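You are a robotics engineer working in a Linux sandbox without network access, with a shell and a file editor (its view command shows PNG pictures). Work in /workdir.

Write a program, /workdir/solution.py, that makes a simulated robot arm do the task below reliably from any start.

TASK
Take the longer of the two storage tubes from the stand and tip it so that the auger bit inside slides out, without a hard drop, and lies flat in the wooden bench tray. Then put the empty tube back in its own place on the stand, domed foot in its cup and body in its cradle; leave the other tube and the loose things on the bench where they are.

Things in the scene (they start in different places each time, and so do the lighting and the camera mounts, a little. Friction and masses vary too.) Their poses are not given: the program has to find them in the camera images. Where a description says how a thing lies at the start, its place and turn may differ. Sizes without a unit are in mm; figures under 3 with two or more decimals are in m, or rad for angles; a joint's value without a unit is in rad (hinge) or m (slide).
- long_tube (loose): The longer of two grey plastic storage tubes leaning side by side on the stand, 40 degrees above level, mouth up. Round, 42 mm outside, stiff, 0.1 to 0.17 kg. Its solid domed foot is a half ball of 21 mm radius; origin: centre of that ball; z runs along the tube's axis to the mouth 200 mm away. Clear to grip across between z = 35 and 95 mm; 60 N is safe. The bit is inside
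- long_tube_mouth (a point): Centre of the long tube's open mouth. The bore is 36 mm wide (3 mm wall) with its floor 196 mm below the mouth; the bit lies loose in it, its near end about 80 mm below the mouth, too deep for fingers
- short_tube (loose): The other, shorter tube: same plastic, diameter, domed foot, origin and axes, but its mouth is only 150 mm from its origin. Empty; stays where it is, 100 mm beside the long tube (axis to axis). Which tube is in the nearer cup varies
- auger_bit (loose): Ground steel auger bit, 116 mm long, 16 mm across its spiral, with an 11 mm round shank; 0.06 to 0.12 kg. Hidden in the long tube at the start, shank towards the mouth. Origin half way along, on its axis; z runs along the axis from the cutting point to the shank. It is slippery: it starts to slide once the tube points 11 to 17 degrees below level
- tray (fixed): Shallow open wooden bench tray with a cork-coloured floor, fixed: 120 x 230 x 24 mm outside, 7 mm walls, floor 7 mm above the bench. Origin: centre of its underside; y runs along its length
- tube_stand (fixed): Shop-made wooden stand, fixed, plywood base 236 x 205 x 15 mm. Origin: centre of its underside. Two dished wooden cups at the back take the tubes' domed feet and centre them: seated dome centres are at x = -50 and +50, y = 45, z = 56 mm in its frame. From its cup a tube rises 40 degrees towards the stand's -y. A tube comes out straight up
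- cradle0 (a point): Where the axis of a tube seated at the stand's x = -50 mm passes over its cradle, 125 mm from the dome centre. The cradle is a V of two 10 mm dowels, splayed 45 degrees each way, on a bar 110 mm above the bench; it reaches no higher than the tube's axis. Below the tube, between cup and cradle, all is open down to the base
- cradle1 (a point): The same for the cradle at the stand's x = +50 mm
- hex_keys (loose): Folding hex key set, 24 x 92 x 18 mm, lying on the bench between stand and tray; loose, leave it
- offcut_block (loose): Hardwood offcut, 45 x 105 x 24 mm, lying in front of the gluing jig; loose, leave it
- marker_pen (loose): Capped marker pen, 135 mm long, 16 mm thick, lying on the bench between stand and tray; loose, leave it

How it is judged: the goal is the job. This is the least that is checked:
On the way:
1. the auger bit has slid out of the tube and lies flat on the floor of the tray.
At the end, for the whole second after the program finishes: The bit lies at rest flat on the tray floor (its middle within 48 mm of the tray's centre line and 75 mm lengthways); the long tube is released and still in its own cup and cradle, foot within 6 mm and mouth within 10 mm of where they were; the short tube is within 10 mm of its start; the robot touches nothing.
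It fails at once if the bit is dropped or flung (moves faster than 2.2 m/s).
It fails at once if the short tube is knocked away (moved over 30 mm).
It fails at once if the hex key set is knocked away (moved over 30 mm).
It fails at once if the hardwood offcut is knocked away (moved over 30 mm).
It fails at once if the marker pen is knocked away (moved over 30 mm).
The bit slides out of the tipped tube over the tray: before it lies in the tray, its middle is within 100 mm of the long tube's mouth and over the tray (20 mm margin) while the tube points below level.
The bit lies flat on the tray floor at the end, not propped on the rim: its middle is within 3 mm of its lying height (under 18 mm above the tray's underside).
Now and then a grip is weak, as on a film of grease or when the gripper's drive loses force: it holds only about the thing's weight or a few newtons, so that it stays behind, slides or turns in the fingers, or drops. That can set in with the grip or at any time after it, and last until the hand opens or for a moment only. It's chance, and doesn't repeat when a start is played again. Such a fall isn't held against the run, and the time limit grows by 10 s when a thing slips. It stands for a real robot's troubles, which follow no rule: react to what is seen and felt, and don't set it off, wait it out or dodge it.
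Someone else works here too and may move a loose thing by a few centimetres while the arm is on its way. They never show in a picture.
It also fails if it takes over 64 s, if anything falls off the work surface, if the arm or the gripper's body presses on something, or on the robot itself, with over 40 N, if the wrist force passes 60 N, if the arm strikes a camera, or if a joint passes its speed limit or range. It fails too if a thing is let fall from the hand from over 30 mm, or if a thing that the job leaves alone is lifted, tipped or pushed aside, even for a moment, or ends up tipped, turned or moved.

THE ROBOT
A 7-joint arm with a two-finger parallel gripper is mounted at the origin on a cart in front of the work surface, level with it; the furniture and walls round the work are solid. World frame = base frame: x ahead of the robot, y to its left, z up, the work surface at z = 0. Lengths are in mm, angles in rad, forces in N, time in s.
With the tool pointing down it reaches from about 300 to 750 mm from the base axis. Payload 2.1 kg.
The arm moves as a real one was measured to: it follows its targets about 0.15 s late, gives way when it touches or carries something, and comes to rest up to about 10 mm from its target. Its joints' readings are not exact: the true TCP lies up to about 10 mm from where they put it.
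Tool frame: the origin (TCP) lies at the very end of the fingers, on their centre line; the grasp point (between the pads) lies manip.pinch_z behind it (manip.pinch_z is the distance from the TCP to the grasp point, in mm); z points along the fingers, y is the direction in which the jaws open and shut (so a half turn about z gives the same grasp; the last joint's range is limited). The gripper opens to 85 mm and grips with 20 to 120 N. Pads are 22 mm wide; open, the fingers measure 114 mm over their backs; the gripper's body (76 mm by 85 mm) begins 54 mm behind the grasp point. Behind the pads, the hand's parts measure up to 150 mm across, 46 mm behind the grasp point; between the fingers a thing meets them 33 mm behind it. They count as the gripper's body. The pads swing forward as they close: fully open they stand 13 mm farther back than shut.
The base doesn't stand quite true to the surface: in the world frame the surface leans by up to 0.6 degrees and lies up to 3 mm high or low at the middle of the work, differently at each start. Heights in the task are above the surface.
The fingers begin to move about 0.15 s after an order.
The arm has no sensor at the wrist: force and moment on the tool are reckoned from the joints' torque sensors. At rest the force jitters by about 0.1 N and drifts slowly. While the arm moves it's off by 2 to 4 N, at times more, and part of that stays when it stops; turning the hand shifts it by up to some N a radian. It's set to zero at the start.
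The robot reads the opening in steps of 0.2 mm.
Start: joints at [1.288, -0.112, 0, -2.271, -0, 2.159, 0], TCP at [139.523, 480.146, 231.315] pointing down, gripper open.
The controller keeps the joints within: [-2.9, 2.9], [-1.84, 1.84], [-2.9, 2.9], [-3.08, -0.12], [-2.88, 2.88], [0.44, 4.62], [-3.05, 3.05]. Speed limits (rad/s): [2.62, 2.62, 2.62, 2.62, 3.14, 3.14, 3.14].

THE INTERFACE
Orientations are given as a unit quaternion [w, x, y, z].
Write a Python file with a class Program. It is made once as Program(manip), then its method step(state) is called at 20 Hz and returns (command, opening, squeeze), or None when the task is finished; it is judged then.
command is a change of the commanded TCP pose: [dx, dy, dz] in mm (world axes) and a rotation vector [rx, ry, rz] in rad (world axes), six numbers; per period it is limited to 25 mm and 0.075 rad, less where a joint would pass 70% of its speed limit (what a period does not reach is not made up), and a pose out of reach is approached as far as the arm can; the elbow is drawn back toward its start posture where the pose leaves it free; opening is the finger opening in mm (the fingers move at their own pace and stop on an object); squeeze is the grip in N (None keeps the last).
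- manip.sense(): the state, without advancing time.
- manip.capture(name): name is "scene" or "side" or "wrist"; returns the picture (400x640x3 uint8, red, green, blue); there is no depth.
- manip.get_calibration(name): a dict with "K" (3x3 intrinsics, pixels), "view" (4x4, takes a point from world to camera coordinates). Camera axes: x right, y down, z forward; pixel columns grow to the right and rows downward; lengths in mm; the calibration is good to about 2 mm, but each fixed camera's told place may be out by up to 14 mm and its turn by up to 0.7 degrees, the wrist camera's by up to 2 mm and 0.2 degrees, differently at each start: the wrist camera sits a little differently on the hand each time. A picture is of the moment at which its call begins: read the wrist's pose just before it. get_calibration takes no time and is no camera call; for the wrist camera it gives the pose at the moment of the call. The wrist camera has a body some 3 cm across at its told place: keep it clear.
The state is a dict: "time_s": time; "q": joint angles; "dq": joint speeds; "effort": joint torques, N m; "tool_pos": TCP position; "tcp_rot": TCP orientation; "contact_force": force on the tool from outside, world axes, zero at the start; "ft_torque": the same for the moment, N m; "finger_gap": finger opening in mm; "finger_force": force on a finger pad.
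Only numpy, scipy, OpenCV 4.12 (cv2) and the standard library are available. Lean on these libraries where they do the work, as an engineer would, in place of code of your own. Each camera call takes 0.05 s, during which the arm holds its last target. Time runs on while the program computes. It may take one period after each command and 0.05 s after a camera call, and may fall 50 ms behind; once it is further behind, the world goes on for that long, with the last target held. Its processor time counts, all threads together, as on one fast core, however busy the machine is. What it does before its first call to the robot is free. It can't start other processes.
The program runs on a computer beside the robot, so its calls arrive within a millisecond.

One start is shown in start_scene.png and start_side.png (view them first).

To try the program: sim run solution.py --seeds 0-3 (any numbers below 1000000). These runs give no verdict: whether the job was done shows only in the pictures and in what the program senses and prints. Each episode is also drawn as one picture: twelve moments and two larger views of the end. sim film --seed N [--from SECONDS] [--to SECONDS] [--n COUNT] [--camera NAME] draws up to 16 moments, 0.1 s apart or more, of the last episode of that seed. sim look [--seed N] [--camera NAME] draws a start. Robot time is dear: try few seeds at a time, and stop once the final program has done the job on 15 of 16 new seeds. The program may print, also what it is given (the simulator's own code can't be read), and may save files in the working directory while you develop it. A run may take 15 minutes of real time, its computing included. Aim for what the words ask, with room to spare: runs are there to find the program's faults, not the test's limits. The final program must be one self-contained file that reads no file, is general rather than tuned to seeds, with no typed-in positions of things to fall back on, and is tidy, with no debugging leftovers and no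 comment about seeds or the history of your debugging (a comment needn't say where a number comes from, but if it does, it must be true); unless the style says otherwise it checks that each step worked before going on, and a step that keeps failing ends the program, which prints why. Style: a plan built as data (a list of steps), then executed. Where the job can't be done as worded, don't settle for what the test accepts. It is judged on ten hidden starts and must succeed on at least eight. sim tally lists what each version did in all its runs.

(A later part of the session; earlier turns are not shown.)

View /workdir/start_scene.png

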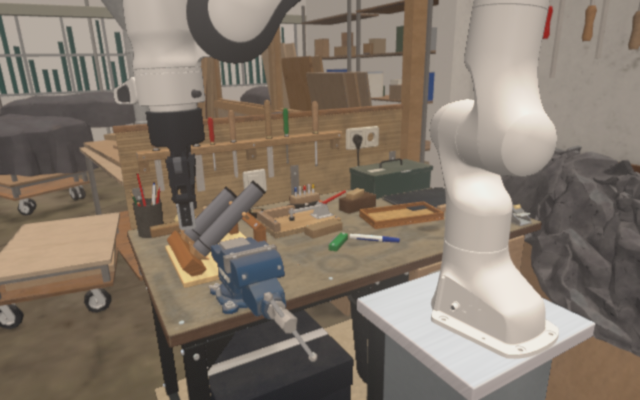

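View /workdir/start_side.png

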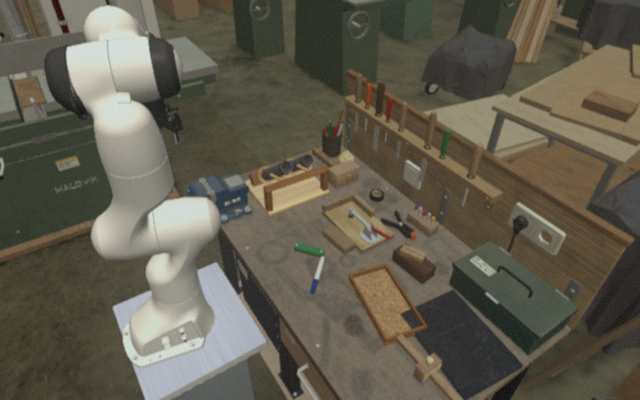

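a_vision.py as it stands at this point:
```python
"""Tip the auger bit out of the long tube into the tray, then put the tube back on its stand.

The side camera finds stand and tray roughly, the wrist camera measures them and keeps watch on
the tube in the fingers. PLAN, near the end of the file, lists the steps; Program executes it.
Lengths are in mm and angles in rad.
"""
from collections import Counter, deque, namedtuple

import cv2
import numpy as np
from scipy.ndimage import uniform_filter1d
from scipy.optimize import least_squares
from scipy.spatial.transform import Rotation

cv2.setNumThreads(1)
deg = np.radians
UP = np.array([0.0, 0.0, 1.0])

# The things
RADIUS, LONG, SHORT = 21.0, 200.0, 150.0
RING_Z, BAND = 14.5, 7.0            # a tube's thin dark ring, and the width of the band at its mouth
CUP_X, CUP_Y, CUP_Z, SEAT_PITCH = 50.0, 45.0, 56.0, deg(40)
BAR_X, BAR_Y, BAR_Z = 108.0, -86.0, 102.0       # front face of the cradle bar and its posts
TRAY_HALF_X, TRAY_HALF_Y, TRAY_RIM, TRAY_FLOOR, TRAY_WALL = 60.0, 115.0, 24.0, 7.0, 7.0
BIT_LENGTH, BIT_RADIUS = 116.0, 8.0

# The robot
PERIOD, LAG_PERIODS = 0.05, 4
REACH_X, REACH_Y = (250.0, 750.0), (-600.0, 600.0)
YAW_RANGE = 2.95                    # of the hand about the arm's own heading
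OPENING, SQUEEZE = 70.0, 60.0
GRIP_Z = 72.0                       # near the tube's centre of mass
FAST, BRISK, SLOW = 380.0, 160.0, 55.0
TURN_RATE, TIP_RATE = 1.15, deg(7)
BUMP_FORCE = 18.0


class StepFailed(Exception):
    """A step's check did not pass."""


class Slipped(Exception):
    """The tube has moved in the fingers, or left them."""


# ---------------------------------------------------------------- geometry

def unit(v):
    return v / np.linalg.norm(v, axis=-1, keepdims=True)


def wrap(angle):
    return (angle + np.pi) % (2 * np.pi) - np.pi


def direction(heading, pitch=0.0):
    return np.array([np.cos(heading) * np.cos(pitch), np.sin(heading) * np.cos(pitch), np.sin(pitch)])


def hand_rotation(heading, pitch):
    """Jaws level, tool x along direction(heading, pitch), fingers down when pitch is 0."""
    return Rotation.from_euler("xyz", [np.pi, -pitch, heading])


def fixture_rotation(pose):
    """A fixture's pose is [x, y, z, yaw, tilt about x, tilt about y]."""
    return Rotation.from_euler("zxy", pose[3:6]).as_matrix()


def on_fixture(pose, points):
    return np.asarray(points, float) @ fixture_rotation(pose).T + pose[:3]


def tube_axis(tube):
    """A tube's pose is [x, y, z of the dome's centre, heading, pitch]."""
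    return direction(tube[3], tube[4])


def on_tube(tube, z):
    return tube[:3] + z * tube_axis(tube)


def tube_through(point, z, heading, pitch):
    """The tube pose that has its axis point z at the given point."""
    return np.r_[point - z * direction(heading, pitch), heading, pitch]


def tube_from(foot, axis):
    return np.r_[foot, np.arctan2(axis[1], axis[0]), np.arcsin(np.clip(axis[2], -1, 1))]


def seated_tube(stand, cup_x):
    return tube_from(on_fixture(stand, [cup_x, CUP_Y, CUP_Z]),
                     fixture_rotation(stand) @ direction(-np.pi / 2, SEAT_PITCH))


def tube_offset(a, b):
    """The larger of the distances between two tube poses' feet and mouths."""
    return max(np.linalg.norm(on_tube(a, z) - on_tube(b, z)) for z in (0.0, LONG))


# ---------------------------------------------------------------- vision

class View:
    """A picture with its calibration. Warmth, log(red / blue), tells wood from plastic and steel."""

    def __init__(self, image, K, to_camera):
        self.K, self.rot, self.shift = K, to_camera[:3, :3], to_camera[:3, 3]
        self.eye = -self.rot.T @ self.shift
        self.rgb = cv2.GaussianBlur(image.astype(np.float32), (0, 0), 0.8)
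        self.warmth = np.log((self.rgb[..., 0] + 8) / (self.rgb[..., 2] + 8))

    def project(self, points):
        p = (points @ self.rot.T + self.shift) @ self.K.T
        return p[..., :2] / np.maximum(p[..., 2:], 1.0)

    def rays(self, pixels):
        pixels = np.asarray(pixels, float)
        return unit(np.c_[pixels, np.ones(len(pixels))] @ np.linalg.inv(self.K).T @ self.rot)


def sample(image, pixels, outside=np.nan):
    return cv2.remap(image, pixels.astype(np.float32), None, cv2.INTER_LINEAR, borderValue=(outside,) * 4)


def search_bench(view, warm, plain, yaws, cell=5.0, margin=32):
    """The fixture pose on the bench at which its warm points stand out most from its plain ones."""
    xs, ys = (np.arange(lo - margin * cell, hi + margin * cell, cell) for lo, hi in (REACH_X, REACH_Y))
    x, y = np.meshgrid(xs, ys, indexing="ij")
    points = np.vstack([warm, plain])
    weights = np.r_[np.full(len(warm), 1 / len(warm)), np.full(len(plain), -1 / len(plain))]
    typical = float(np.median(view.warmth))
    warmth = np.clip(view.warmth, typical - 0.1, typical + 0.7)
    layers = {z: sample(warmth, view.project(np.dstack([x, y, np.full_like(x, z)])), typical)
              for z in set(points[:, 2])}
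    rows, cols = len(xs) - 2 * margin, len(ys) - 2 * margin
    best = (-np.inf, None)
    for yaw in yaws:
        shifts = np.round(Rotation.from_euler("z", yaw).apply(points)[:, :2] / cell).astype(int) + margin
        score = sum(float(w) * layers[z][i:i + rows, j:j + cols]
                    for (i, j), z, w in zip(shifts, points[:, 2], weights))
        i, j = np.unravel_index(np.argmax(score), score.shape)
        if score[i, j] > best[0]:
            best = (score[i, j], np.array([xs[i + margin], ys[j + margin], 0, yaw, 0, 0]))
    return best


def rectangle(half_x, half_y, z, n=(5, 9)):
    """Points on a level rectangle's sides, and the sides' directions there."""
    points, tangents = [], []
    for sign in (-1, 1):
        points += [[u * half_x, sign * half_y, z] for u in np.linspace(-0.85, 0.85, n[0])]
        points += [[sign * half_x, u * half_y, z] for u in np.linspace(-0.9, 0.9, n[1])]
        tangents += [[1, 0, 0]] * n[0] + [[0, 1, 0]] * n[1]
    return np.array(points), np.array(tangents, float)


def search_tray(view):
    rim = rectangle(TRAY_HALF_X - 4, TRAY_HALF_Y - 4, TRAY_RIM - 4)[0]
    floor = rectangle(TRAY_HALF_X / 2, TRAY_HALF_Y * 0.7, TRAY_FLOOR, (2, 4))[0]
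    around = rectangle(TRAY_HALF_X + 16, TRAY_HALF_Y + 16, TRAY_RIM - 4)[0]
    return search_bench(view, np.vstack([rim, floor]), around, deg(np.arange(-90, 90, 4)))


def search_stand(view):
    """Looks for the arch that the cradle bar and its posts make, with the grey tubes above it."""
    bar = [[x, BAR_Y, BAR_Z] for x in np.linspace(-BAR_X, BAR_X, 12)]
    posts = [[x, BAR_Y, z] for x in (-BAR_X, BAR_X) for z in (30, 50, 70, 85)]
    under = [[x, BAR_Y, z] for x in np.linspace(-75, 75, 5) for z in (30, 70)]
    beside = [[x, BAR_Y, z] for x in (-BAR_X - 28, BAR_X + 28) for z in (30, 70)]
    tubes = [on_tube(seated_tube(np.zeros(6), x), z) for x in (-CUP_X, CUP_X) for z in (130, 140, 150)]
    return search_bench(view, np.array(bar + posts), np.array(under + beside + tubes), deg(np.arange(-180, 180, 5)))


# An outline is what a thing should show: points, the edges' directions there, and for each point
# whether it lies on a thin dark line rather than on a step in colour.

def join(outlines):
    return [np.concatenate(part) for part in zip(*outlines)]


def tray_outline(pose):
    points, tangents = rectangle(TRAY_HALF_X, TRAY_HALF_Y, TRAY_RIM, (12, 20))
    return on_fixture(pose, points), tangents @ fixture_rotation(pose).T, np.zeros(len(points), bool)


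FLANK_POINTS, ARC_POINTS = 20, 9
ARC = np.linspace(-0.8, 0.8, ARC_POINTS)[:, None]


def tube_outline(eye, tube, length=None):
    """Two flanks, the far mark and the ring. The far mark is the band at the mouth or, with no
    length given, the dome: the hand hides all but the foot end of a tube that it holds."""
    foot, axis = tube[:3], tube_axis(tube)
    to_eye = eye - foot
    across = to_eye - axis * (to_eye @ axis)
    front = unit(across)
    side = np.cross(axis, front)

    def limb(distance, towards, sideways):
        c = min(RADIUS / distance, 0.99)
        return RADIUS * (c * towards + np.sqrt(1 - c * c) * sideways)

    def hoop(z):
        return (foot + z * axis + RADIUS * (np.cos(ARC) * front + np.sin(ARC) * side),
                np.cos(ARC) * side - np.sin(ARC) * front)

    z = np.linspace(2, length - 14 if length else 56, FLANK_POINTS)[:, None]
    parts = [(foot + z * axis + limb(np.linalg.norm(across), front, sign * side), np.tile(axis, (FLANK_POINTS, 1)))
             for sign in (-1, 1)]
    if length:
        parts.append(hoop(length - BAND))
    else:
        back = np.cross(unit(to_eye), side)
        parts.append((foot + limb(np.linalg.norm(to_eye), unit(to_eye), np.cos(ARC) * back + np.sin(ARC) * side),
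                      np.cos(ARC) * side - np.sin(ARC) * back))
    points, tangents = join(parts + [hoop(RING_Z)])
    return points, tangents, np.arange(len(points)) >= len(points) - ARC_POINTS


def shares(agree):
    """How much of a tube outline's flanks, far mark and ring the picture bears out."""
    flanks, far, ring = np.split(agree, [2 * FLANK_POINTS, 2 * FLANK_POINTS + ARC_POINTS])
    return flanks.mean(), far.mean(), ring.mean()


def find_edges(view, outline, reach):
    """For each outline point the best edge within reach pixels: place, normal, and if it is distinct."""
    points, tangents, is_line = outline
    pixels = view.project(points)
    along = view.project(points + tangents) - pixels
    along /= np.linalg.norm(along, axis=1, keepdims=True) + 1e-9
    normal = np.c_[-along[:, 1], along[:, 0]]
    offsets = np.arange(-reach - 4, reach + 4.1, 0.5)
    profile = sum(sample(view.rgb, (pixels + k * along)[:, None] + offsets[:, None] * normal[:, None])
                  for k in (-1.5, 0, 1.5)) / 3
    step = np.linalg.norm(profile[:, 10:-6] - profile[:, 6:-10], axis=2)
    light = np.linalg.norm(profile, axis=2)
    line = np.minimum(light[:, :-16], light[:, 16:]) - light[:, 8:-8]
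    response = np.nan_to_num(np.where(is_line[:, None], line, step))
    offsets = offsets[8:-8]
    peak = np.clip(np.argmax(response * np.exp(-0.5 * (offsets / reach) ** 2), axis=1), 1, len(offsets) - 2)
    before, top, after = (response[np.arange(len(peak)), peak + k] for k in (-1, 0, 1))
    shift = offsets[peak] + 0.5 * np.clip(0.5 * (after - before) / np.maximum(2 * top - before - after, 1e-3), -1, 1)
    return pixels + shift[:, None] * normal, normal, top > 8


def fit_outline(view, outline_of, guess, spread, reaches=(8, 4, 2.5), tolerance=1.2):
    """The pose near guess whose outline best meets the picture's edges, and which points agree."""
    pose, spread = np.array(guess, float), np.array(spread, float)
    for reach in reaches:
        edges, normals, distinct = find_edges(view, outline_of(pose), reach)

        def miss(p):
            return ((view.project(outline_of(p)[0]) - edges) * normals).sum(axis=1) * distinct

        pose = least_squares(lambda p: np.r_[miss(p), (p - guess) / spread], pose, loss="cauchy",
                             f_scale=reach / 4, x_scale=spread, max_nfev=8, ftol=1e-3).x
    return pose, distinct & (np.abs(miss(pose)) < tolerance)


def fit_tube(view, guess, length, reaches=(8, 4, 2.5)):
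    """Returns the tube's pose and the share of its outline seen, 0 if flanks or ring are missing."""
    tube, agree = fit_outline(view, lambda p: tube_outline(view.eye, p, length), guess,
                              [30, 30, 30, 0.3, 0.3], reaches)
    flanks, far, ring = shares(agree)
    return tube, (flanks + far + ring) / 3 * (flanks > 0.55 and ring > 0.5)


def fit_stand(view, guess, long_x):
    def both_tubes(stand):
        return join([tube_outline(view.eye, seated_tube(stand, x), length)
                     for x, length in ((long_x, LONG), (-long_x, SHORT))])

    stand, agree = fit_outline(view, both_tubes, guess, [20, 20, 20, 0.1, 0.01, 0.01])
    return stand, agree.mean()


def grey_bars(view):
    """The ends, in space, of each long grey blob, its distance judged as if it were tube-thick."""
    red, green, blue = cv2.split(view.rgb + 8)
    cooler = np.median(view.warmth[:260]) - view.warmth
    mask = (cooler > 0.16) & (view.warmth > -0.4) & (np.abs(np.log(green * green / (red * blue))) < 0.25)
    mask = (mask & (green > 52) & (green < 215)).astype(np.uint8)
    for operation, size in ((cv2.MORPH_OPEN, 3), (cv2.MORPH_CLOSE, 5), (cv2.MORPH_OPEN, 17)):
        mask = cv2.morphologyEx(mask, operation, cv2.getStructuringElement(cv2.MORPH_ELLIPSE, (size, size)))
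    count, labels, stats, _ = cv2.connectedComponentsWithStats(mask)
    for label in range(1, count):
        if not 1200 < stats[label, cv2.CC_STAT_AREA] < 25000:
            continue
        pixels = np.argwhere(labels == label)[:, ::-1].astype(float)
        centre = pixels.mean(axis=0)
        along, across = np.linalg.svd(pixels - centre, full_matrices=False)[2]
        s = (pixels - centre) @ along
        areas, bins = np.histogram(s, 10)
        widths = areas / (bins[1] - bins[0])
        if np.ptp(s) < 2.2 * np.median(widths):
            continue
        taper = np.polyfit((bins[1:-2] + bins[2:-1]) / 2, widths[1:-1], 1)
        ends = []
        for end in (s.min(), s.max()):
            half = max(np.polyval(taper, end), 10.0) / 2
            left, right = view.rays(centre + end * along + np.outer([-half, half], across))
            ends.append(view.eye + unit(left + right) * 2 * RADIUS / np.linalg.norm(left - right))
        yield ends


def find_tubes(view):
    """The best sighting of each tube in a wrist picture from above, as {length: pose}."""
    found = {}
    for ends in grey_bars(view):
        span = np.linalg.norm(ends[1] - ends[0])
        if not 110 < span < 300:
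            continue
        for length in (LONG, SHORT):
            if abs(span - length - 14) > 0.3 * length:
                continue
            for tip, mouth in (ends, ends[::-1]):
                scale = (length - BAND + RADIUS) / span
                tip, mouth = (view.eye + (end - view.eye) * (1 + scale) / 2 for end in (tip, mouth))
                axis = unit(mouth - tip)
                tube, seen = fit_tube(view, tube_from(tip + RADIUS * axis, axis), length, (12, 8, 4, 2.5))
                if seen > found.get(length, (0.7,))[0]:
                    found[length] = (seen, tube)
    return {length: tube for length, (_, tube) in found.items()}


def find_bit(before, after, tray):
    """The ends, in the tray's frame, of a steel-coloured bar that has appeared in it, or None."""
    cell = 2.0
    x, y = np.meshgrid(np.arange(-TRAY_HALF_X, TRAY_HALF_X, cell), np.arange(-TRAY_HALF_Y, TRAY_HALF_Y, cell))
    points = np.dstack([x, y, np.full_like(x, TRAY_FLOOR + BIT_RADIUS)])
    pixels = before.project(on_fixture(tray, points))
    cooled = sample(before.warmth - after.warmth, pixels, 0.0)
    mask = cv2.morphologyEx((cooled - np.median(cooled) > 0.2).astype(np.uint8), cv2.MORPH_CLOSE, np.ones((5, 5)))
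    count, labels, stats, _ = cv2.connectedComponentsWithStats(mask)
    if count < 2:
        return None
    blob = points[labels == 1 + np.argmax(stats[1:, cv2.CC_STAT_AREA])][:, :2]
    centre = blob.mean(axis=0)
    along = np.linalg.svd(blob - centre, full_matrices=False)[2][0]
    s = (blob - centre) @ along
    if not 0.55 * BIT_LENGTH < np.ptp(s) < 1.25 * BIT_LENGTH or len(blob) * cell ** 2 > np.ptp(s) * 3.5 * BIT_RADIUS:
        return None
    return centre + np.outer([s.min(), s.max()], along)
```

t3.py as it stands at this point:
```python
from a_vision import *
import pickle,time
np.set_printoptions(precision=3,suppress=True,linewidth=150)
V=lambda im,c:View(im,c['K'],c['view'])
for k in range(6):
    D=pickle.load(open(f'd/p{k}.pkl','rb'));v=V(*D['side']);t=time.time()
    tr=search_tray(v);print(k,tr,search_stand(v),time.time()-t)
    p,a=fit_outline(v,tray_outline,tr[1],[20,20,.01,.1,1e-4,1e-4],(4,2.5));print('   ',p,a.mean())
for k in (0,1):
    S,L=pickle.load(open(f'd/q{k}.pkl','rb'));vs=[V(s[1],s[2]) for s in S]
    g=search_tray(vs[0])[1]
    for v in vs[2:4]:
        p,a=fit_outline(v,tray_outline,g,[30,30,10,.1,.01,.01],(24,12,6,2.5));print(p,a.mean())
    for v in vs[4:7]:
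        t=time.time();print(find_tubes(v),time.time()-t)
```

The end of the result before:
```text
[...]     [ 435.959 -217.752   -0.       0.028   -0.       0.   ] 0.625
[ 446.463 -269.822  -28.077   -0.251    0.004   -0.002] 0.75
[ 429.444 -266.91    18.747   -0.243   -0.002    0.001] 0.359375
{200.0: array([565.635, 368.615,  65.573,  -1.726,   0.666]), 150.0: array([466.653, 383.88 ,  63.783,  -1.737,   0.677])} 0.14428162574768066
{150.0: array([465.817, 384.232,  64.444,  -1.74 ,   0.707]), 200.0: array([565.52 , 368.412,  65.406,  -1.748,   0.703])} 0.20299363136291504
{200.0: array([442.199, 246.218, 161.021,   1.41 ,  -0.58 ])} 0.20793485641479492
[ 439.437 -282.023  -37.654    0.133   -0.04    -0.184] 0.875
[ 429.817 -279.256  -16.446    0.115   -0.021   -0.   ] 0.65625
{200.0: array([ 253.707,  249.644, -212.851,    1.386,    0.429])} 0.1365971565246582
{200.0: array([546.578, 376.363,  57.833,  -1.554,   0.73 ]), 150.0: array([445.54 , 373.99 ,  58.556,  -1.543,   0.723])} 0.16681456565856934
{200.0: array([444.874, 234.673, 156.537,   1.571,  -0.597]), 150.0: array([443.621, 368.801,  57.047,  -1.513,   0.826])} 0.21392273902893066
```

```bash
cd /workdir; python3 - <<'E'
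s=open('a_vision.py').read()
s=s.replace('''# An outline is what a thing should show: points, the edges' directions there, and for each point
# whether it lies on a thin dark line rather than on a step in colour.
''','''# An outline is what a thing should show: points, the edges' directions there, and their kinds.
COLOUR_STEP, DARK_LINE, WOOD_EDGE = range(3)

''')
s=s.replace("tangents += [[1, 0, 0]] * n[0] + [[0, 1, 0]] * n[1]","tangents += [[sign, 0, 0]] * n[0] + [[0, -sign, 0]] * n[1]").replace("and the sides' directions there.","and the clockwise directions there.")
s=s.replace("np.zeros(len(points), bool)","np.full(len(points), WOOD_EDGE)")
s=s.replace("return points, tangents, np.arange(len(points)) >= len(points) - ARC_POINTS","return points, tangents, np.repeat([COLOUR_STEP, DARK_LINE], [len(points) - ARC_POINTS, ARC_POINTS])")
s=s.replace("points, tangents, is_line = outline","points, tangents, kinds = outline")
s=s.replace("    step = np.linalg.norm(profile[:, 10:-6] - profile[:, 6:-10], axis=2)\n","    change = profile[:, 10:-6] - profile[:, 6:-10]\n")
s=s.replace("np.where(is_line[:, None], line, step))","np.choose(kinds[:, None], [np.linalg.norm(change, axis=2), line,\n                                                        change[..., 0] - change[..., 2]]))")
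s=s.replace('''    """Returns the tube's pose and the share of its outline seen, 0 if flanks or ring are missing."""''','''    """Returns the tube's pose and the share of its outline seen, 0 if the picture speaks against it."""''')
s=s.replace('''    return tube, (flanks + far + ring) / 3 * (flanks > 0.55 and ring > 0.5)''','''    axis, to_eye = tube_axis(tube), view.eye - tube[:3]
    marks = [RING_Z - 7, RING_Z + 9] + ([length - BAND / 2] if length else [])
    face = tube[:3] + np.outer(marks, axis) + RADIUS * unit(to_eye - axis * (to_eye @ axis))
    colours = np.log(sample(view.rgb, view.project(face)[None], 0.0)[0] + 8)
    grey_round_ring = np.abs(colours[0] - colours[1]).max() < 0.3
    dark_band = not length or (colours[1] - colours[2]).mean() > 0.3
    return tube, (flanks + far + ring) / 3 * (flanks > 0.55 and ring > 0.5 and grey_round_ring and dark_band)''')
open('a_vision.py','w').write(s)
E
cat > t4.py <<'E'
from a_vision import *
import a_vision as A
import pickle,time
np.set_printoptions(precision=3,suppress=True,linewidth=150)
V=lambda im,c:View(im,c['K'],c['view'])
out=[]
cc=cv2.connectedComponentsWithStats
def hook(m):
    global M;M=m;return cc(m)
cv2.connectedComponentsWithStats=hook
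for k in (0,1):
    S,L=pickle.load(open(f'd/q{k}.pkl','rb'));vs=[V(s[1],s[2]) for s in S];o=[]
    for v in vs[4:7]:
        print(find_tubes(v),[np.linalg.norm(a-b).round() for a,b in grey_bars(v)])
        im=v.rgb[:,:,::-1].copy();im[M>0,2]=255;o.append(im)
    out.append(np.hstack(o))
cv2.imwrite('d/o.png',np.vstack(out))
E
python3 t3.py | grep -v '^{'; python3 t4.py
```

View /workdir/d/o.png

```text
0 (np.float32(0.42748496), array([ 430.   , -255.   ,    0.   ,   -0.244,    0.   ,    0.   ])) (np.float32(0.42290634), array([490.   , 335.   ,   0.   ,  -0.175,   0.   ,   0.   ])) 0.07699441909790039
    [ 430.027 -252.949   -0.      -0.238   -0.       0.   ] 0.984375
1 (np.float32(0.4180229), array([ 450.   , -225.   ,    0.   ,   -0.244,    0.   ,    0.   ])) (np.float32(0.39460856), array([465.   , 290.   ,   0.   ,   0.087,   0.   ,   0.   ])) 0.07201361656188965
    [ 453.745 -224.423   -0.      -0.25    -0.       0.   ] 1.0
2 (np.float32(0.44414026), array([ 465.   , -230.   ,    0.   ,   -0.105,    0.   ,    0.   ])) (np.float32(0.49213707), array([500.   , 335.   ,   0.   ,  -0.087,   0.   ,   0.   ])) 0.07515430450439453
    [ 466.489 -231.273    0.      -0.083    0.      -0.   ] 0.96875
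3 (np.float32(0.37775648), array([ 465.   , -270.   ,    0.   ,    0.105,    0.   ,    0.   ])) (np.float32(0.42250946), array([510.   , 310.   ,   0.   ,  -0.087,   0.   ,   0.   ])) 0.07255887985229492
    [ 467.282 -269.527    0.       0.102    0.      -0.   ] 0.9375
4 (np.float32(0.45566705), array([ 430.   , -275.   ,    0.   ,    0.105,    0.   ,    0.   ])) (np.float32(0.48779523), array([480.   , 315.   ,   0.   ,   0.087,   0.   ,   0.   ])) 0.07170462608337402
    [ 430.288 -274.654   -0.       0.12    -0.       0.   ] 0.96875
5 (np.float32(0.49284416), array([ 435.   , -215.   ,    0.   ,    0.035,    0.   ,    0.   ])) (np.float32(0.51129407), array([520.   , 340.   ,   0.   ,  -0.175,   0.   ,   0.   ])) 0.07169461250305176
    [ 435.447 -215.498    0.       0.027    0.      -0.   ] 0.96875
[ 449.292 -263.016    3.75    -0.247   -0.01    -0.002] 0.96875
[ 433.084 -259.96    13.892   -0.243   -0.001    0.   ] 0.375
[ 436.552 -271.446    3.166    0.115   -0.02    -0.004] 0.984375
[ 435.079 -271.153    2.101    0.115   -0.012   -0.   ] 0.65625
{150.0: array([466.653, 383.88 ,  63.783,  -1.737,   0.677]), 200.0: array([565.635, 368.615,  65.573,  -1.726,   0.666])} [np.float64(177.0), np.float64(238.0), np.float64(745.0), np.float64(378.0), np.float64(291.0), np.float64(445.0), np.float64(463.0)]
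{150.0: array([465.817, 384.232,  64.444,  -1.74 ,   0.707]), 200.0: array([565.52 , 368.412,  65.406,  -1.748,   0.703])} [np.float64(148.0), np.float64(172.0), np.float64(226.0), np.float64(339.0), np.float64(2211.0), np.float64(212.0), np.float64(558.0), np.float64(554.0)]
{} [np.float64(191.0), np.float64(167.0), np.float64(148.0), np.float64(361.0), np.float64(645.0), np.float64(490.0)]
{200.0: array([439.271, 365.48 ,   6.778,  -1.441,   1.027])} [np.float64(223.0), np.float64(381.0), np.float64(219.0), np.float64(724.0), np.float64(612.0), np.float64(148.0), np.float64(289.0), np.float64(628.0)]
{200.0: array([546.578, 376.363,  57.833,  -1.554,   0.73 ]), 150.0: array([445.54 , 373.99 ,  58.556,  -1.543,   0.723])} [np.float64(211.0), np.float64(247.0), np.float64(187.0), np.float64(453.0), np.float64(2214.0), np.float64(326.0), np.float64(580.0)]
{200.0: array([444.93 , 377.395,  60.003,  -1.566,   0.615]), 150.0: array([443.621, 368.801,  57.047,  -1.513,   0.826])} [np.float64(491.0), np.float64(163.0), np.float64(171.0), np.float64(1470.0), np.float64(270.0), np.float64(544.0)]
[ WARN:0@1.553] global loadsave.cpp:1063 imwrite_ Unsupported depth image for selected encoder is fallbacked to CV_8U.
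```

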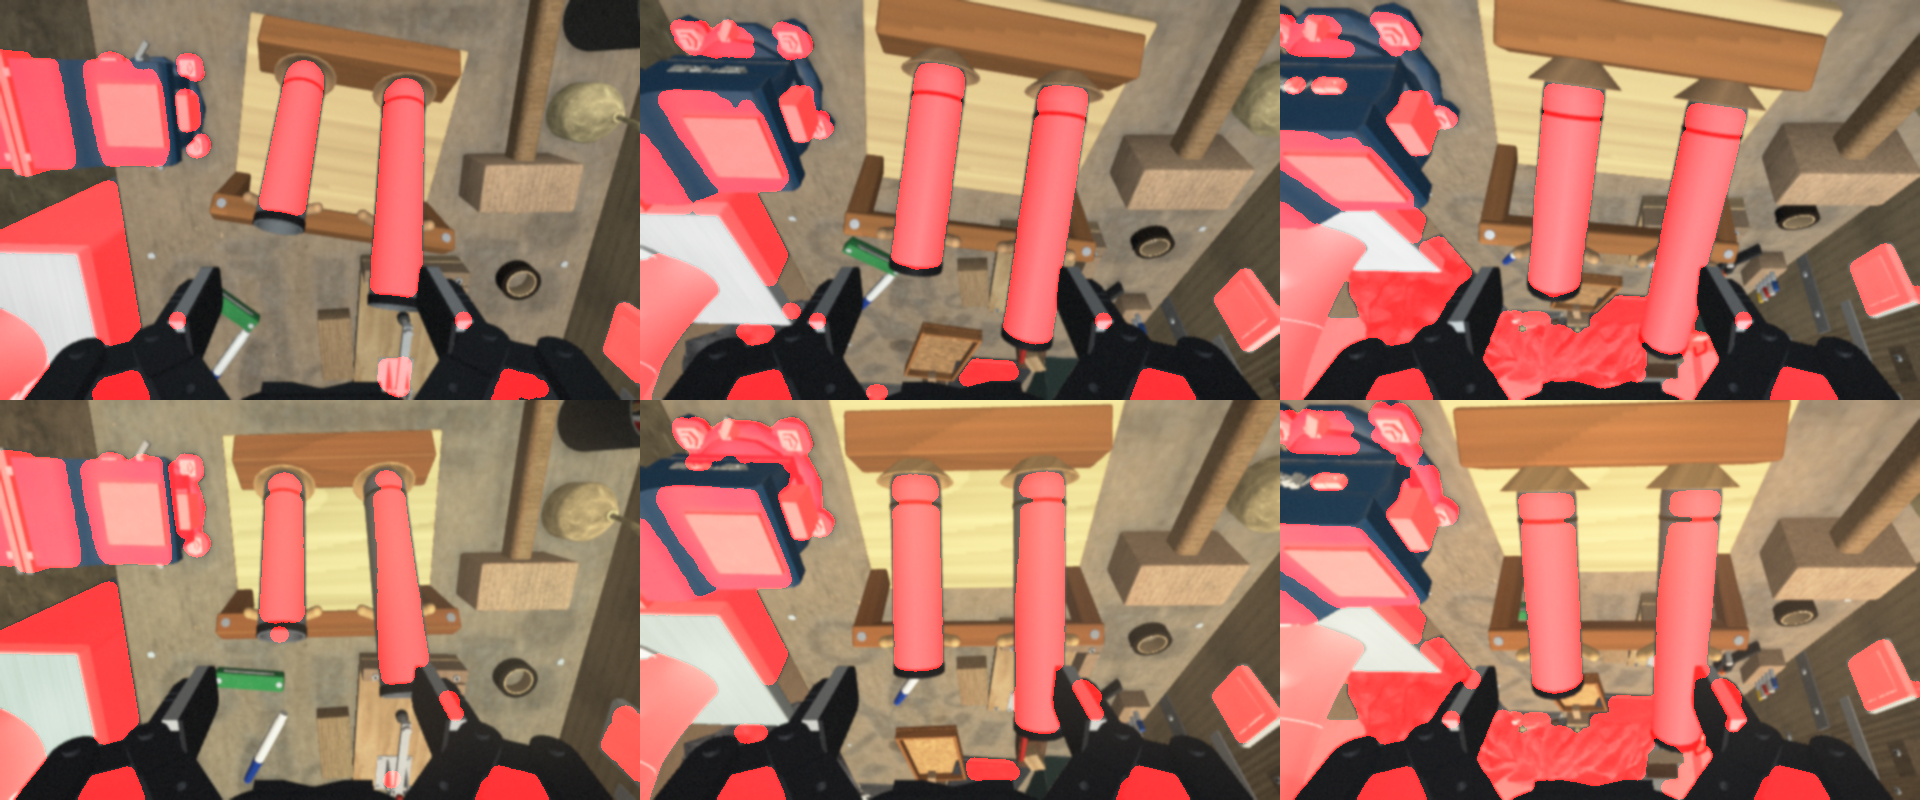

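```bash
cd /workdir; python3 - <<'E'
s=open('a_vision.py').read()
a=s.index('def search_bench');b=s.index('def rectangle')
s=s[:a]+'''def search_bench(view, warm, plain, near=None):
    """The fixture pose at which its warm points stand out most from its plain ones, and by how
    much. Searches all of the bench within reach, or more finely round the pose near."""
    if near is None:
        cell, spans, yaws = 5.0, (REACH_X, REACH_Y), deg(np.arange(-180, 180, 4))
    else:
        cell, spans, yaws = 2.5, near[:2, None] + [-60, 60], near[3] + deg(np.arange(-12, 13, 1.5))
    points = np.vstack([warm, plain])
    weights = np.r_[np.full(len(warm), 1 / len(warm)), np.full(len(plain), -1 / len(plain))]
    margin = int(np.linalg.norm(points[:, :2], axis=1).max() / cell) + 2
    xs, ys = (np.arange(lo - margin * cell, hi + margin * cell, cell) for lo, hi in spans)
    x, y = np.meshgrid(xs, ys, indexing="ij")
    typical = float(np.median(view.warmth))
    warmth = np.clip(view.warmth, typical - 0.2, typical + 0.7)
    layers = {z: sample(warmth, view.project(np.dstack([x, y, np.full_like(x, z)])), typical)
              for z in set(points[:, 2])}
    rows, cols = len(xs) - 2 * margin, len(ys) - 2 * margin
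    best = (None, -np.inf)
    for yaw in yaws:
        shifts = np.round(Rotation.from_euler("z", yaw).apply(points)[:, :2] / cell).astype(int) + margin
        score = sum(float(w) * layers[z][i:i + rows, j:j + cols]
                    for (i, j), z, w in zip(shifts, points[:, 2], weights))
        i, j = np.unravel_index(np.argmax(score), score.shape)
        if score[i, j] > best[1]:
            best = (np.array([xs[i + margin], ys[j + margin], 0, yaw, 0, 0]), float(score[i, j]))
    return best


'''+s[b:]
s=s.replace("def search_tray(view):","def search_tray(view, near=None):").replace("around, deg(np.arange(-90, 90, 4)))","around, near)").replace("TRAY_HALF_X + 16, TRAY_HALF_Y + 16","TRAY_HALF_X + 12, TRAY_HALF_Y + 12")
s=s.replace("np.array(under + beside + tubes), deg(np.arange(-180, 180, 5)))",'''np.array(under + beside + tubes))


def search_tubes(view, near, long_x):
    """The stand's pose from above, by its two grey tubes with wood around them."""
    wood, grey = [], []
    for x, length in ((long_x, LONG), (-long_x, SHORT)):
        tube = seated_tube(np.zeros(6), x)
        for z in np.arange(0, length - 10, 22):
            grey += [on_tube(tube, z) + [dx, 0, 0] for dx in (-15, 15)]
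            wood += [on_tube(tube, z) + [dx, 0, 0] for dx in (-27, 27)]
        for dx in (-10, 0, 10):
            grey += [on_tube(tube, z) + [dx, 0, 0] for z in (-16, length)]
            wood += [on_tube(tube, z) + [dx, 0, 0] for z in (-38, length + 20)]
    return search_bench(view, np.array(wood), np.array(grey), near)''')
s=s.replace("def fit_stand(view, guess, long_x):",'''def fit_tray(view, guess, height_spread=10.0):
    tray, agree = fit_outline(view, tray_outline, guess, [20, 20, height_spread, 0.1, 0.005, 0.005])
    return tray, agree.mean()


def fit_stand(view, guess, long_x):''').replace("[20, 20, 20, 0.1, 0.01, 0.01])","[20, 20, 20, 0.1, 0.01, 0.01], (12, 8, 4, 2.5))")
s=s.replace("def grey_bars(view):","def grey_bars(view, contrast):").replace("cooler > 0.16","cooler > contrast")
a=s.index('def find_tubes');b=s.index('def find_bit')
s=s[:a]+'''def find_long_tube(view, short_tube):
    """The long tube's pose, however it lies, in a wrist picture from above; None if it is not there."""
    def picture_of(tube, length):
        return view.project(np.array([on_tube(tube, RING_Z), on_tube(tube, length - BAND)]))

    short_middle = picture_of(short_tube, SHORT).mean(axis=0)
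    for contrast in (0.16, 0.09, 0.24):
        for ends in grey_bars(view, contrast):
            span = np.linalg.norm(ends[1] - ends[0])
            if not 140 < span < 300:
                continue
            ends = [view.eye + (end - view.eye) * (1 + (LONG - BAND + RADIUS) / span) / 2 for end in ends]
            for tip, mouth in (ends, ends[::-1]):
                axis = unit(mouth - tip)
                guess = tube_from(tip + RADIUS * axis, axis)
                if np.linalg.norm(picture_of(guess, LONG).mean(axis=0) - short_middle) < 25:
                    break
                tube, seen = fit_tube(view, guess, LONG, (12, 8, 4, 2.5))
                if seen > 0.7:
                    return tube
    return None


'''+s[b:]
open('a_vision.py','w').write(s)
E
cat > b_robot.py <<'E'
# ---------------------------------------------------------------- motion

Waypoint = namedtuple("Waypoint", "pose speed turn_rate", defaults=(FAST, TURN_RATE))


class Arm:
    """Follows paths of hand poses [x, y, z of the TCP, heading, pitch].

    Its generators yield one command each period. A slow integrator takes out the offset that
    friction and load leave between target and arm.
    """

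    def __init__(self, manip, state):
        self.manip, self.state = manip, state
        self.opening = OPENING
        self.sent_position, self.sent_rotation = self.position.copy(), self.rotation
        self.goal = self.pose
        self.bias = np.zeros(6)
        self.recent = deque([self.goal] * LAG_PERIODS, maxlen=LAG_PERIODS)

    @property
    def time(self):
        return self.state["time_s"]

    @property
    def position(self):
        return np.asarray(self.state["tool_pos"], float)

    @property
    def rotation(self):
        return Rotation.from_quat(self.state["tcp_rot"], scalar_first=True)

    @property
    def pose(self):
        pose = tube_from(self.position, self.rotation.apply([1.0, 0.0, 0.0]))
        return self.unwound(pose)

    @staticmethod
    def unwound(pose):
        """The pose with its heading as near as can be to the middle of the last joint's range."""
        bearing = np.arctan2(pose[1], pose[0])
        return np.r_[pose[:3], bearing + wrap(pose[3] - bearing), pose[4]]

    def error(self, pose):
        return np.r_[pose[:3] - self.position, (hand_rotation(*pose[3:]) * self.rotation.inv()).as_rotvec()]

    def view(self, camera, tool_frame=False):
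        self.state = self.manip.sense()
        calibration = self.manip.get_calibration(camera)
        to_camera = np.array(calibration["view"], float)
        if tool_frame:
            # the tool frame turned half round its x axis, so that a squarely held tube is level in it
            to_world = np.eye(4)
            to_world[:3, :3], to_world[:3, 3] = self.rotation.as_matrix() * [1, -1, -1], self.position
            to_camera = to_camera @ to_world
        return View(self.manip.capture(camera), np.array(calibration["K"], float), to_camera)

    def look_pose(self, target, heading, height, pitch=deg(-10)):
        """The hand pose that puts the wrist camera at the given height straight above target."""
        self.state = self.manip.sense()
        eye = np.linalg.inv(self.manip.get_calibration("wrist")["view"])[:3, 3]
        mount = self.rotation.inv().apply(eye - self.position)
        return np.r_[np.r_[target[:2], height] - hand_rotation(heading, pitch).apply(mount), heading, pitch]

    def command(self, goal, gain):
        """One period's command towards goal; gain is the integrator's, and without any the bias fades."""
        if gain:
            limit = np.repeat([14.0, 0.05], 3)
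            self.bias = np.clip(self.bias + gain * self.error(self.recent[0]), -limit, limit)
        else:
            self.bias *= 0.9
        self.goal = goal
        self.recent.append(goal)
        shift = goal[:3] + self.bias[:3] - self.sent_position
        turn = (Rotation.from_rotvec(self.bias[3:]) * hand_rotation(*goal[3:]) * self.sent_rotation.inv()).as_rotvec()
        share = 1 / max(1.0, np.linalg.norm(shift) / 24, np.linalg.norm(turn) / 0.072)
        self.sent_position = self.sent_position + share * shift
        self.sent_rotation = Rotation.from_rotvec(share * turn) * self.sent_rotation
        return share * np.r_[shift, turn]

    def path(self, waypoints):
        """One pose a period through the waypoints, with the corners and changes of speed rounded."""
        poses, times = [self.goal], [0.0]
        for pose, speed, turn_rate in waypoints:
            pose = self.unwound(pose)
            change = pose - poses[-1]
            poses.append(pose)
            times.append(times[-1] + max(np.linalg.norm(change[:3]) / speed,
                                         np.linalg.norm(change[3:]) / turn_rate, PERIOD))
        ticks = np.arange(-3 * PERIOD, times[-1] + 4.5 * PERIOD, PERIOD)
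        path = np.column_stack([np.interp(ticks, times, column) for column in np.transpose(poses)])
        for width in (5, 3):
            path = uniform_filter1d(path, width, axis=0, mode="nearest")
        return path

    def move(self, waypoints, watch=None, guard=False):
        """Follows the waypoints. Calls watch every period; with guard, stops at a bump."""
        path, index, force = self.path(waypoints), 0, np.array(self.state["contact_force"])
        while index < len(path) - 1:
            if watch:
                watch()
            if guard and np.linalg.norm(self.state["contact_force"] - force) > BUMP_FORCE:
                yield from self.halt()
                raise StepFailed("the hand bumped into something")
            paused = self.manip.sense()["time_s"] - self.time > 0.8 * PERIOD
            index = min(index + 1 + paused, len(path) - 1)
            rates = np.abs(path[index] - self.recent[0]) / (LAG_PERIODS * PERIOD)
            slow = np.linalg.norm(rates[:3]) < 1.6 * SLOW and rates[3:].max() < 0.35
            yield self.command(path[index], 0.1 * slow)

    def settle(self, tolerance=1.2, timeout=1.2, watch=None):
        """Waits until the arm stands on its goal, or the time is up."""
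        deadline = self.time + timeout
        while self.time < deadline:
            error = self.error(self.goal)
            if (np.linalg.norm(error[:3]) < tolerance and np.linalg.norm(error[3:]) < tolerance / 120
                    and np.abs(self.state["dq"]).max() < 0.02 * tolerance):
                return
            if watch:
                watch()
            yield self.command(self.goal, 0.16)

    def wait(self, seconds):
        deadline = self.time + seconds
        while self.time < deadline - 1e-6:
            self.recent.append(self.goal)
            yield np.zeros(6)

    def halt(self):
        """Makes the arm's present pose its goal."""
        self.bias[:] = 0
        here = self.pose
        for _ in range(LAG_PERIODS):
            yield self.command(here, 0.0)

    def set_fingers(self, opening):
        """Moves the fingers and waits for them to stop."""
        self.opening = opening
        yield from self.wait(0.3)
        gaps, deadline = deque(maxlen=3), self.time + 2.0
        while self.time < deadline and (len(gaps) < 3 or np.ptp(gaps) > 0.3):
            gaps.append(self.state["finger_gap"])
            yield from self.wait(PERIOD)


E
cat > c_job.py <<'E'
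# ---------------------------------------------------------------- the job

class Job:
    """What is known of the scene, and one generator for each step of the plan."""

    def __init__(self, arm):
        self.arm = arm
        self.first_view = self.side_tray = self.tray = self.stand = self.long_x = None
        self.tube = None            # the long tube's pose in the world, when last seen
        self.held = None            # its pose in the hand, while it is gripped
        self.last_watch = 0.0
        self.poured = False

    @property
    def seat(self):
        return seated_tube(self.stand, self.long_x)

    def hand_for(self, tube, held=None):
        """The hand pose that brings the held tube to the given pose."""
        held = self.held if held is None else held
        heading, pitch = tube[3] - held[3], tube[4] - held[4]
        return np.r_[tube[:3] - hand_rotation(heading, pitch).apply(held[:3] * [1, -1, -1]), heading, pitch]

    def carry_to(self, tube, *pace):
        return Waypoint(self.hand_for(tube), *pace)

    def over_seat(self, rise, pitch=SEAT_PITCH, ahead=0.0):
        """The tube with its grip raised above its place in the stand and shifted mouthwards."""
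        seat = self.seat
        grip = on_tube(seat, GRIP_Z) + rise * UP + ahead * direction(seat[3])
        return tube_through(grip, GRIP_Z, seat[3], seat[4] + pitch - SEAT_PITCH)

    def over_tray(self, ahead, clearance, pitch):
        """The tube with its mouth ahead of the tray's centre and its lip clear of the floor."""
        mouth = on_fixture(self.tray, [0, -ahead, TRAY_FLOOR + clearance + RADIUS * np.cos(pitch)])
        return tube_through(mouth, LONG, self.tray[3] - np.pi / 2, pitch)

    def watch(self):
        if self.arm.time - self.last_watch > 0.4:
            self.last_watch = self.arm.time
            tube, seen = fit_tube(self.arm.view("wrist", tool_frame=True), self.held, None, (6, 2.5))
            print("  held", round(self.arm.time, 2), tube.round(3), round(seen, 2), self.arm.state["finger_gap"], round(self.arm.state["finger_force"]), self.arm.state["contact_force"].round(1))

    def survey(self):
        self.first_view = self.arm.view("side")
        (tray, tray_contrast), (stand, stand_contrast) = search_tray(self.first_view), search_stand(self.first_view)
        yield from self.arm.wait(PERIOD)
        if min(tray_contrast, stand_contrast) < 0.2:
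            raise StepFailed("the side camera does not show both stand and tray")
        tray[3] = stand[3] + wrap(2 * (tray[3] - stand[3])) / 2
        self.side_tray = self.tray = fit_tray(self.first_view, tray, height_spread=0.01)[0]
        self.stand = stand

    def measure_tray(self):
        arm = self.arm
        look = arm.look_pose(self.tray, self.tray[3] - np.pi / 2, 365.0)
        high = max(arm.goal[2], 310.0)
        halfway = np.r_[look[0], (arm.goal[1] + look[1]) / 2, high, (arm.goal[3:] + arm.unwound(look)[3:]) / 2]
        yield from arm.move([Waypoint(np.r_[arm.goal[:2], high, arm.goal[3:]]), Waypoint(halfway), Waypoint(look)])
        yield from arm.settle(3.0)
        view = arm.view("wrist")
        tray, seen = fit_tray(view, search_tray(view, self.tray)[0])
        print("tray", tray.round(3), seen)
        if seen < 0.7 or abs(tray[2]) > 18:
            raise StepFailed("the wrist camera does not show the tray clearly")
        self.tray = tray

    def measure_stand(self):
        arm = self.arm
        look = arm.look_pose(on_fixture(self.stand, [0, -45, 0]), self.stand[3] - np.pi / 2, 450.0)
        halfway = np.r_[(arm.goal[:2] + look[:2]) / 2, look[2:]]
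        yield from arm.move([Waypoint(halfway), Waypoint(look)])
        yield from arm.settle(3.0)
        view = arm.view("wrist")
        fits = {x: fit_stand(view, search_tubes(view, self.stand, x)[0], x) for x in (-CUP_X, CUP_X)}
        long_x = max(fits, key=lambda x: fits[x][1])
        stand, seen = fits[long_x]
        print("stand", fits)
        if seen < 0.7 or seen < fits[-long_x][1] + 0.08 or abs(stand[2]) > 18:
            raise StepFailed("the wrist camera does not show both tubes on the stand")
        self.stand, self.long_x = stand, long_x
        self.tube = self.seat

    def grip(self):
        arm = self.arm
        square = np.array([-GRIP_Z, 0.0, arm.manip.pinch_z, 0.0, 0.0])
        back_off = [0, 0, -75.0, 0, 0]
        yield from arm.move([Waypoint(self.hand_for(self.tube, square + back_off))])
        yield from arm.settle(3.0)
        stand, seen = fit_stand(arm.view("wrist"), self.stand, self.long_x)
        print("stand", stand.round(3), seen)
        self.stand = stand
        self.tube = self.seat
        yield from arm.move([Waypoint(self.hand_for(self.tube, square + [0, 0, -30, 0, 0]), BRISK),
                             Waypoint(self.hand_for(self.tube, square), SLOW)], guard=True)
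        yield from arm.settle()
        print("err", arm.error(arm.goal).round(3))
        yield from arm.set_fingers(0.0)
        self.held, seen = fit_tube(arm.view("wrist", tool_frame=True), square, None)
        print("gripped", self.held.round(3), seen, arm.state["finger_gap"])

    def lift(self):
        yield from self.arm.move([self.carry_to(self.over_seat(15, ahead=5), SLOW),
                                  self.carry_to(self.over_seat(45, ahead=10), BRISK),
                                  self.carry_to(self.over_seat(100, deg(18), ahead=15), BRISK),
                                  self.carry_to(self.over_seat(95, deg(10), ahead=200), 280),
                                  self.carry_to(self.over_tray(25, 55, deg(2)), 280),
                                  self.carry_to(self.over_tray(25, 16, deg(-5)), 80, 0.3)], self.watch)
        yield from self.arm.settle(2.0)

    def pour(self):
        yield from self.arm.move([self.carry_to(self.over_tray(25, 7, deg(-9)), SLOW, 2 * TIP_RATE),
                                  self.carry_to(self.over_tray(25, 6, deg(-23)), SLOW, TIP_RATE),
                                  self.carry_to(self.over_tray(-55, 6, deg(-30)), SLOW),
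                                  self.carry_to(self.over_tray(-80, 25, deg(-32)), SLOW)], self.watch)
        yield from self.arm.move([self.carry_to(self.over_tray(-110, 100, deg(0)), BRISK)], self.watch)
        print("bit", find_bit(self.first_view, self.arm.view("side"), self.side_tray))

    def put_back(self):
        arm = self.arm
        yield from arm.move([self.carry_to(self.over_seat(95, deg(10), ahead=200), 280),
                             self.carry_to(self.over_seat(100, deg(18), ahead=15), 280),
                             self.carry_to(self.over_seat(35, ahead=10), BRISK)], self.watch)
        yield from arm.settle(2.0)
        yield from arm.move([self.carry_to(self.over_seat(12, ahead=5), SLOW),
                             self.carry_to(self.over_seat(1, ahead=0.5), SLOW / 2)], self.watch, guard=True)
        yield from arm.settle(timeout=0.6)
        print("err", arm.error(arm.goal).round(3), arm.state["contact_force"].round(1))
        yield from arm.set_fingers(OPENING)
        away = arm.goal + np.r_[hand_rotation(*arm.goal[3:]).apply([0, 0, -75.0]), 0, 0]
        yield from arm.move([Waypoint(away, BRISK)])
        yield from arm.settle(3.0)
        tube, seen = fit_tube(arm.view("wrist"), self.seat, LONG)
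        print("final", (tube - self.seat).round(3), seen)


PLAN = [Job.survey, Job.measure_tray, Job.measure_stand, Job.grip, Job.lift, Job.pour, Job.put_back]


class Program:
    def __init__(self, manip):
        self.manip, self.arm = manip, None
        self.commands = self.execute()

    def execute(self):
        job = self.job = Job(self.arm)
        for step in PLAN:
            print(self.arm.time, step.__name__)
            try:
                yield from step(job)
            except StepFailed as e:
                print(e)
                return

    def step(self, state):
        self.arm = self.arm or Arm(self.manip, state)
        self.arm.state = state
        command = next(self.commands, None)
        return None if command is None else (command, self.arm.opening, SQUEEZE)
E
cat > z_dev.py <<'E'

import pickle, os, hashlib
np.set_printoptions(suppress=True, linewidth=160)
_P = Program
class _M:
    def __init__(s, m): s.m = m; s.shots = []; s.pinch_z = m.pinch_z; s.sense = m.sense; s.get_calibration = m.get_calibration
    def capture(s, n):
        st = s.m.sense(); c = s.m.get_calibration(n); im = s.m.capture(n); s.shots.append((n, im, c, st)); return im
class Program(_P):
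    def __init__(s, m):
        s.mm = _M(m); s.log = []; _P.__init__(s, s.mm)
        s.tag = hashlib.md5(np.round(m.get_calibration('side')['view'], 2).tobytes()).hexdigest()[:4]; print('tag', s.tag)
    def step(s, st):
        r = _P.step(s, st)
        s.log.append((st, s.arm.goal.copy(), s.arm.bias.copy()))
        if r is None: pickle.dump((s.mm.shots, s.log), open('d/r_%s.pkl' % s.tag, 'wb'))
        return r
E
cat > mk.sh <<'E'
(cat a_vision.py; echo; echo; cat b_robot.py c_job.py) > solution.py; cat solution.py z_dev.py > dev.py
E
sh mk.sh; sim run dev.py --seeds 0
```

```text
seed 0: ran (28.46 s, 0.16 s of it while the program computed)
  peaks (forces smoothed over 0.04 s; joint_speed as a share of its limit): {'wrist_N': 27.56, 'joint_speed': 0.6}
  printed:
    tag 71c4
    0.0 survey
    0.1667 measure_tray
    tray [ 446.778 -264.639    1.986   -0.247   -0.003    0.   ] 0.96875
    4.6167 measure_stand
    stand {-50.0: (array([500.50350671, 339.82306698,   8.99697565,  -0.26044911,   0.03503987,   0.11750087]), np.float64(0.6637931034482759)), 50.0: (array([509.39548747, 330.56245047,   8.32231926,  -0.15610774,   0.00691638,  -0.00880804]), np.float64(0.9913793103448276))}
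    7.7167 grip
    stand [505.187 334.338   6.913  -0.184   0.032   0.003] 0.7672413793103449
    err [-1.071  2.551  1.437 -0.013  0.009  0.009]
    gripped [-73.866  -0.34   22.263   0.014   0.043] 0.7157407407407407 40.480000000000004
    13.0583 lift
      held 13.11 [-73.929  -0.327  22.344   0.014   0.04 ] 0.72 40.480000000000004 60 [-2.1 -7.3  2.1]
      held 13.46 [-73.817  -0.268  21.943   0.013   0.048] 0.72 40.480000000000004 60 [-5.1 -5.1  1.2]
      held 13.86 [-73.877  -0.292  22.041   0.015   0.046] 0.68 40.480000000000004 61 [-1.7 -5.7 -0.2]
      held 14.26 [-73.889  -0.278  22.13    0.013   0.041] 0.72 40.480000000000004 61 [-2.  -5.6 -0.5]
      held 14.66 [-73.868  -0.287  22.252   0.013   0.042] 0.73 40.480000000000004 61 [-1.1 -6.6 -3.5]
      held 15.11 [-73.69   -0.319  22.066   0.014   0.052] 0.72 40.480000000000004 61 [-2.8 -9.1 -2.6]
      held 15.51 [-73.866  -0.296  22.396   0.014   0.046] 0.73 40.480000000000004 61 [-1.8 -7.8 -3.9]
      held 15.91 [-73.658  -0.264  22.407   0.009   0.059] 0.73 40.480000000000004 61 [-3.8 -7.8 -3.9]
      held 16.36 [-73.97   -0.306  22.402   0.013   0.04 ] 0.73 40.480000000000004 61 [-4.3 -8.1 -3.5]
    17.6583 pour
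      held 17.66 [-74.003  -0.301  22.475   0.013   0.039] 0.73 40.480000000000004 61 [-3.6 -9.9 -5.8]
      held 18.11 [-74.005  -0.321  22.45    0.013   0.039] 0.73 40.480000000000004 61 [-1.6 -6.8 -3.5]
      held 18.56 [-74.008  -0.323  22.457   0.013   0.038] 0.73 40.480000000000004 61 [-2.3 -7.8 -3.2]
      held 18.96 [-74.024  -0.327  22.449   0.013   0.038] 0.73 40.480000000000004 61 [-0.1 -9.1 -5.1]
      held 19.41 [-74.052  -0.302  22.516   0.013   0.036] 0.66 40.480000000000004 61 [-2.4 -7.1 -6. ]
      held 19.86 [-73.992  -0.353  22.842   0.014   0.032] 0.66 40.480000000000004 61 [-2.3 -6.7 -5.3]
      held 20.31 [-73.954  -0.325  22.727   0.014   0.034] 0.66 40.480000000000004 61 [-2.4 -8.1 -4.8]
      held 20.71 [-73.9    -0.355  22.681   0.014   0.036] 0.66 40.480000000000004 61 [-1.5 -5.9 -5.2]
      held 21.16 [-73.782  -0.337  22.273   0.014   0.043] 0.74 40.480000000000004 61 [-2.2 -7.  -3.6]
      held 21.61 [-73.712  -0.318  22.207   0.014   0.046] 0.74 40.480000000000004 61 [-1.9 -7.4 -5.8]
      held 22.06 [-73.673  -0.334  22.081   0.014   0.046] 0.74 40.480000000000004 61 [-2.5 -6.6 -4.1]
      held 22.46 [-73.809  -0.338  22.205   0.014   0.04 ] 0.74 40.480000000000004 61 [-1.6 -6.1 -4.4]
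      held 22.91 [-73.774  -0.342  22.163   0.014   0.044] 0.74 40.480000000000004 61 [-1.8 -8.6 -2.7]
    bit [[  1.5111482  -89.02662939]
     [  2.39121444  27.01220141]]
    23.1583 put_back
      held 23.36 [-73.76   -0.323  22.224   0.014   0.046] 0.73 40.480000000000004 61 [-2.4 -8.7 -3. ]
      held 23.81 [-73.95   -0.33   22.304   0.013   0.039] 0.74 40.480000000000004 61 [-1.  -6.1 -1.9]
      held 24.21 [-73.888  -0.299  22.314   0.013   0.042] 0.73 40.480000000000004 61 [-1.1 -6.5 -1.5]
      held 24.66 [-73.921  -0.261  22.256   0.013   0.039] 0.72 40.480000000000004 61 [-2.2 -5.7  0.7]
      held 26.31 [-73.86   -0.346  21.389   0.015   0.051] 0.73 40.480000000000004 64 [-13.6 -11.5  17.3]
      held 26.71 [-73.867  -0.331  21.278   0.015   0.052] 0.73 40.480000000000004 65 [-14.4 -11.5  23.7]
    the hand bumped into something
seed 0 drawn, picture: /workdir/pics/film_9_0.png
1 run
```

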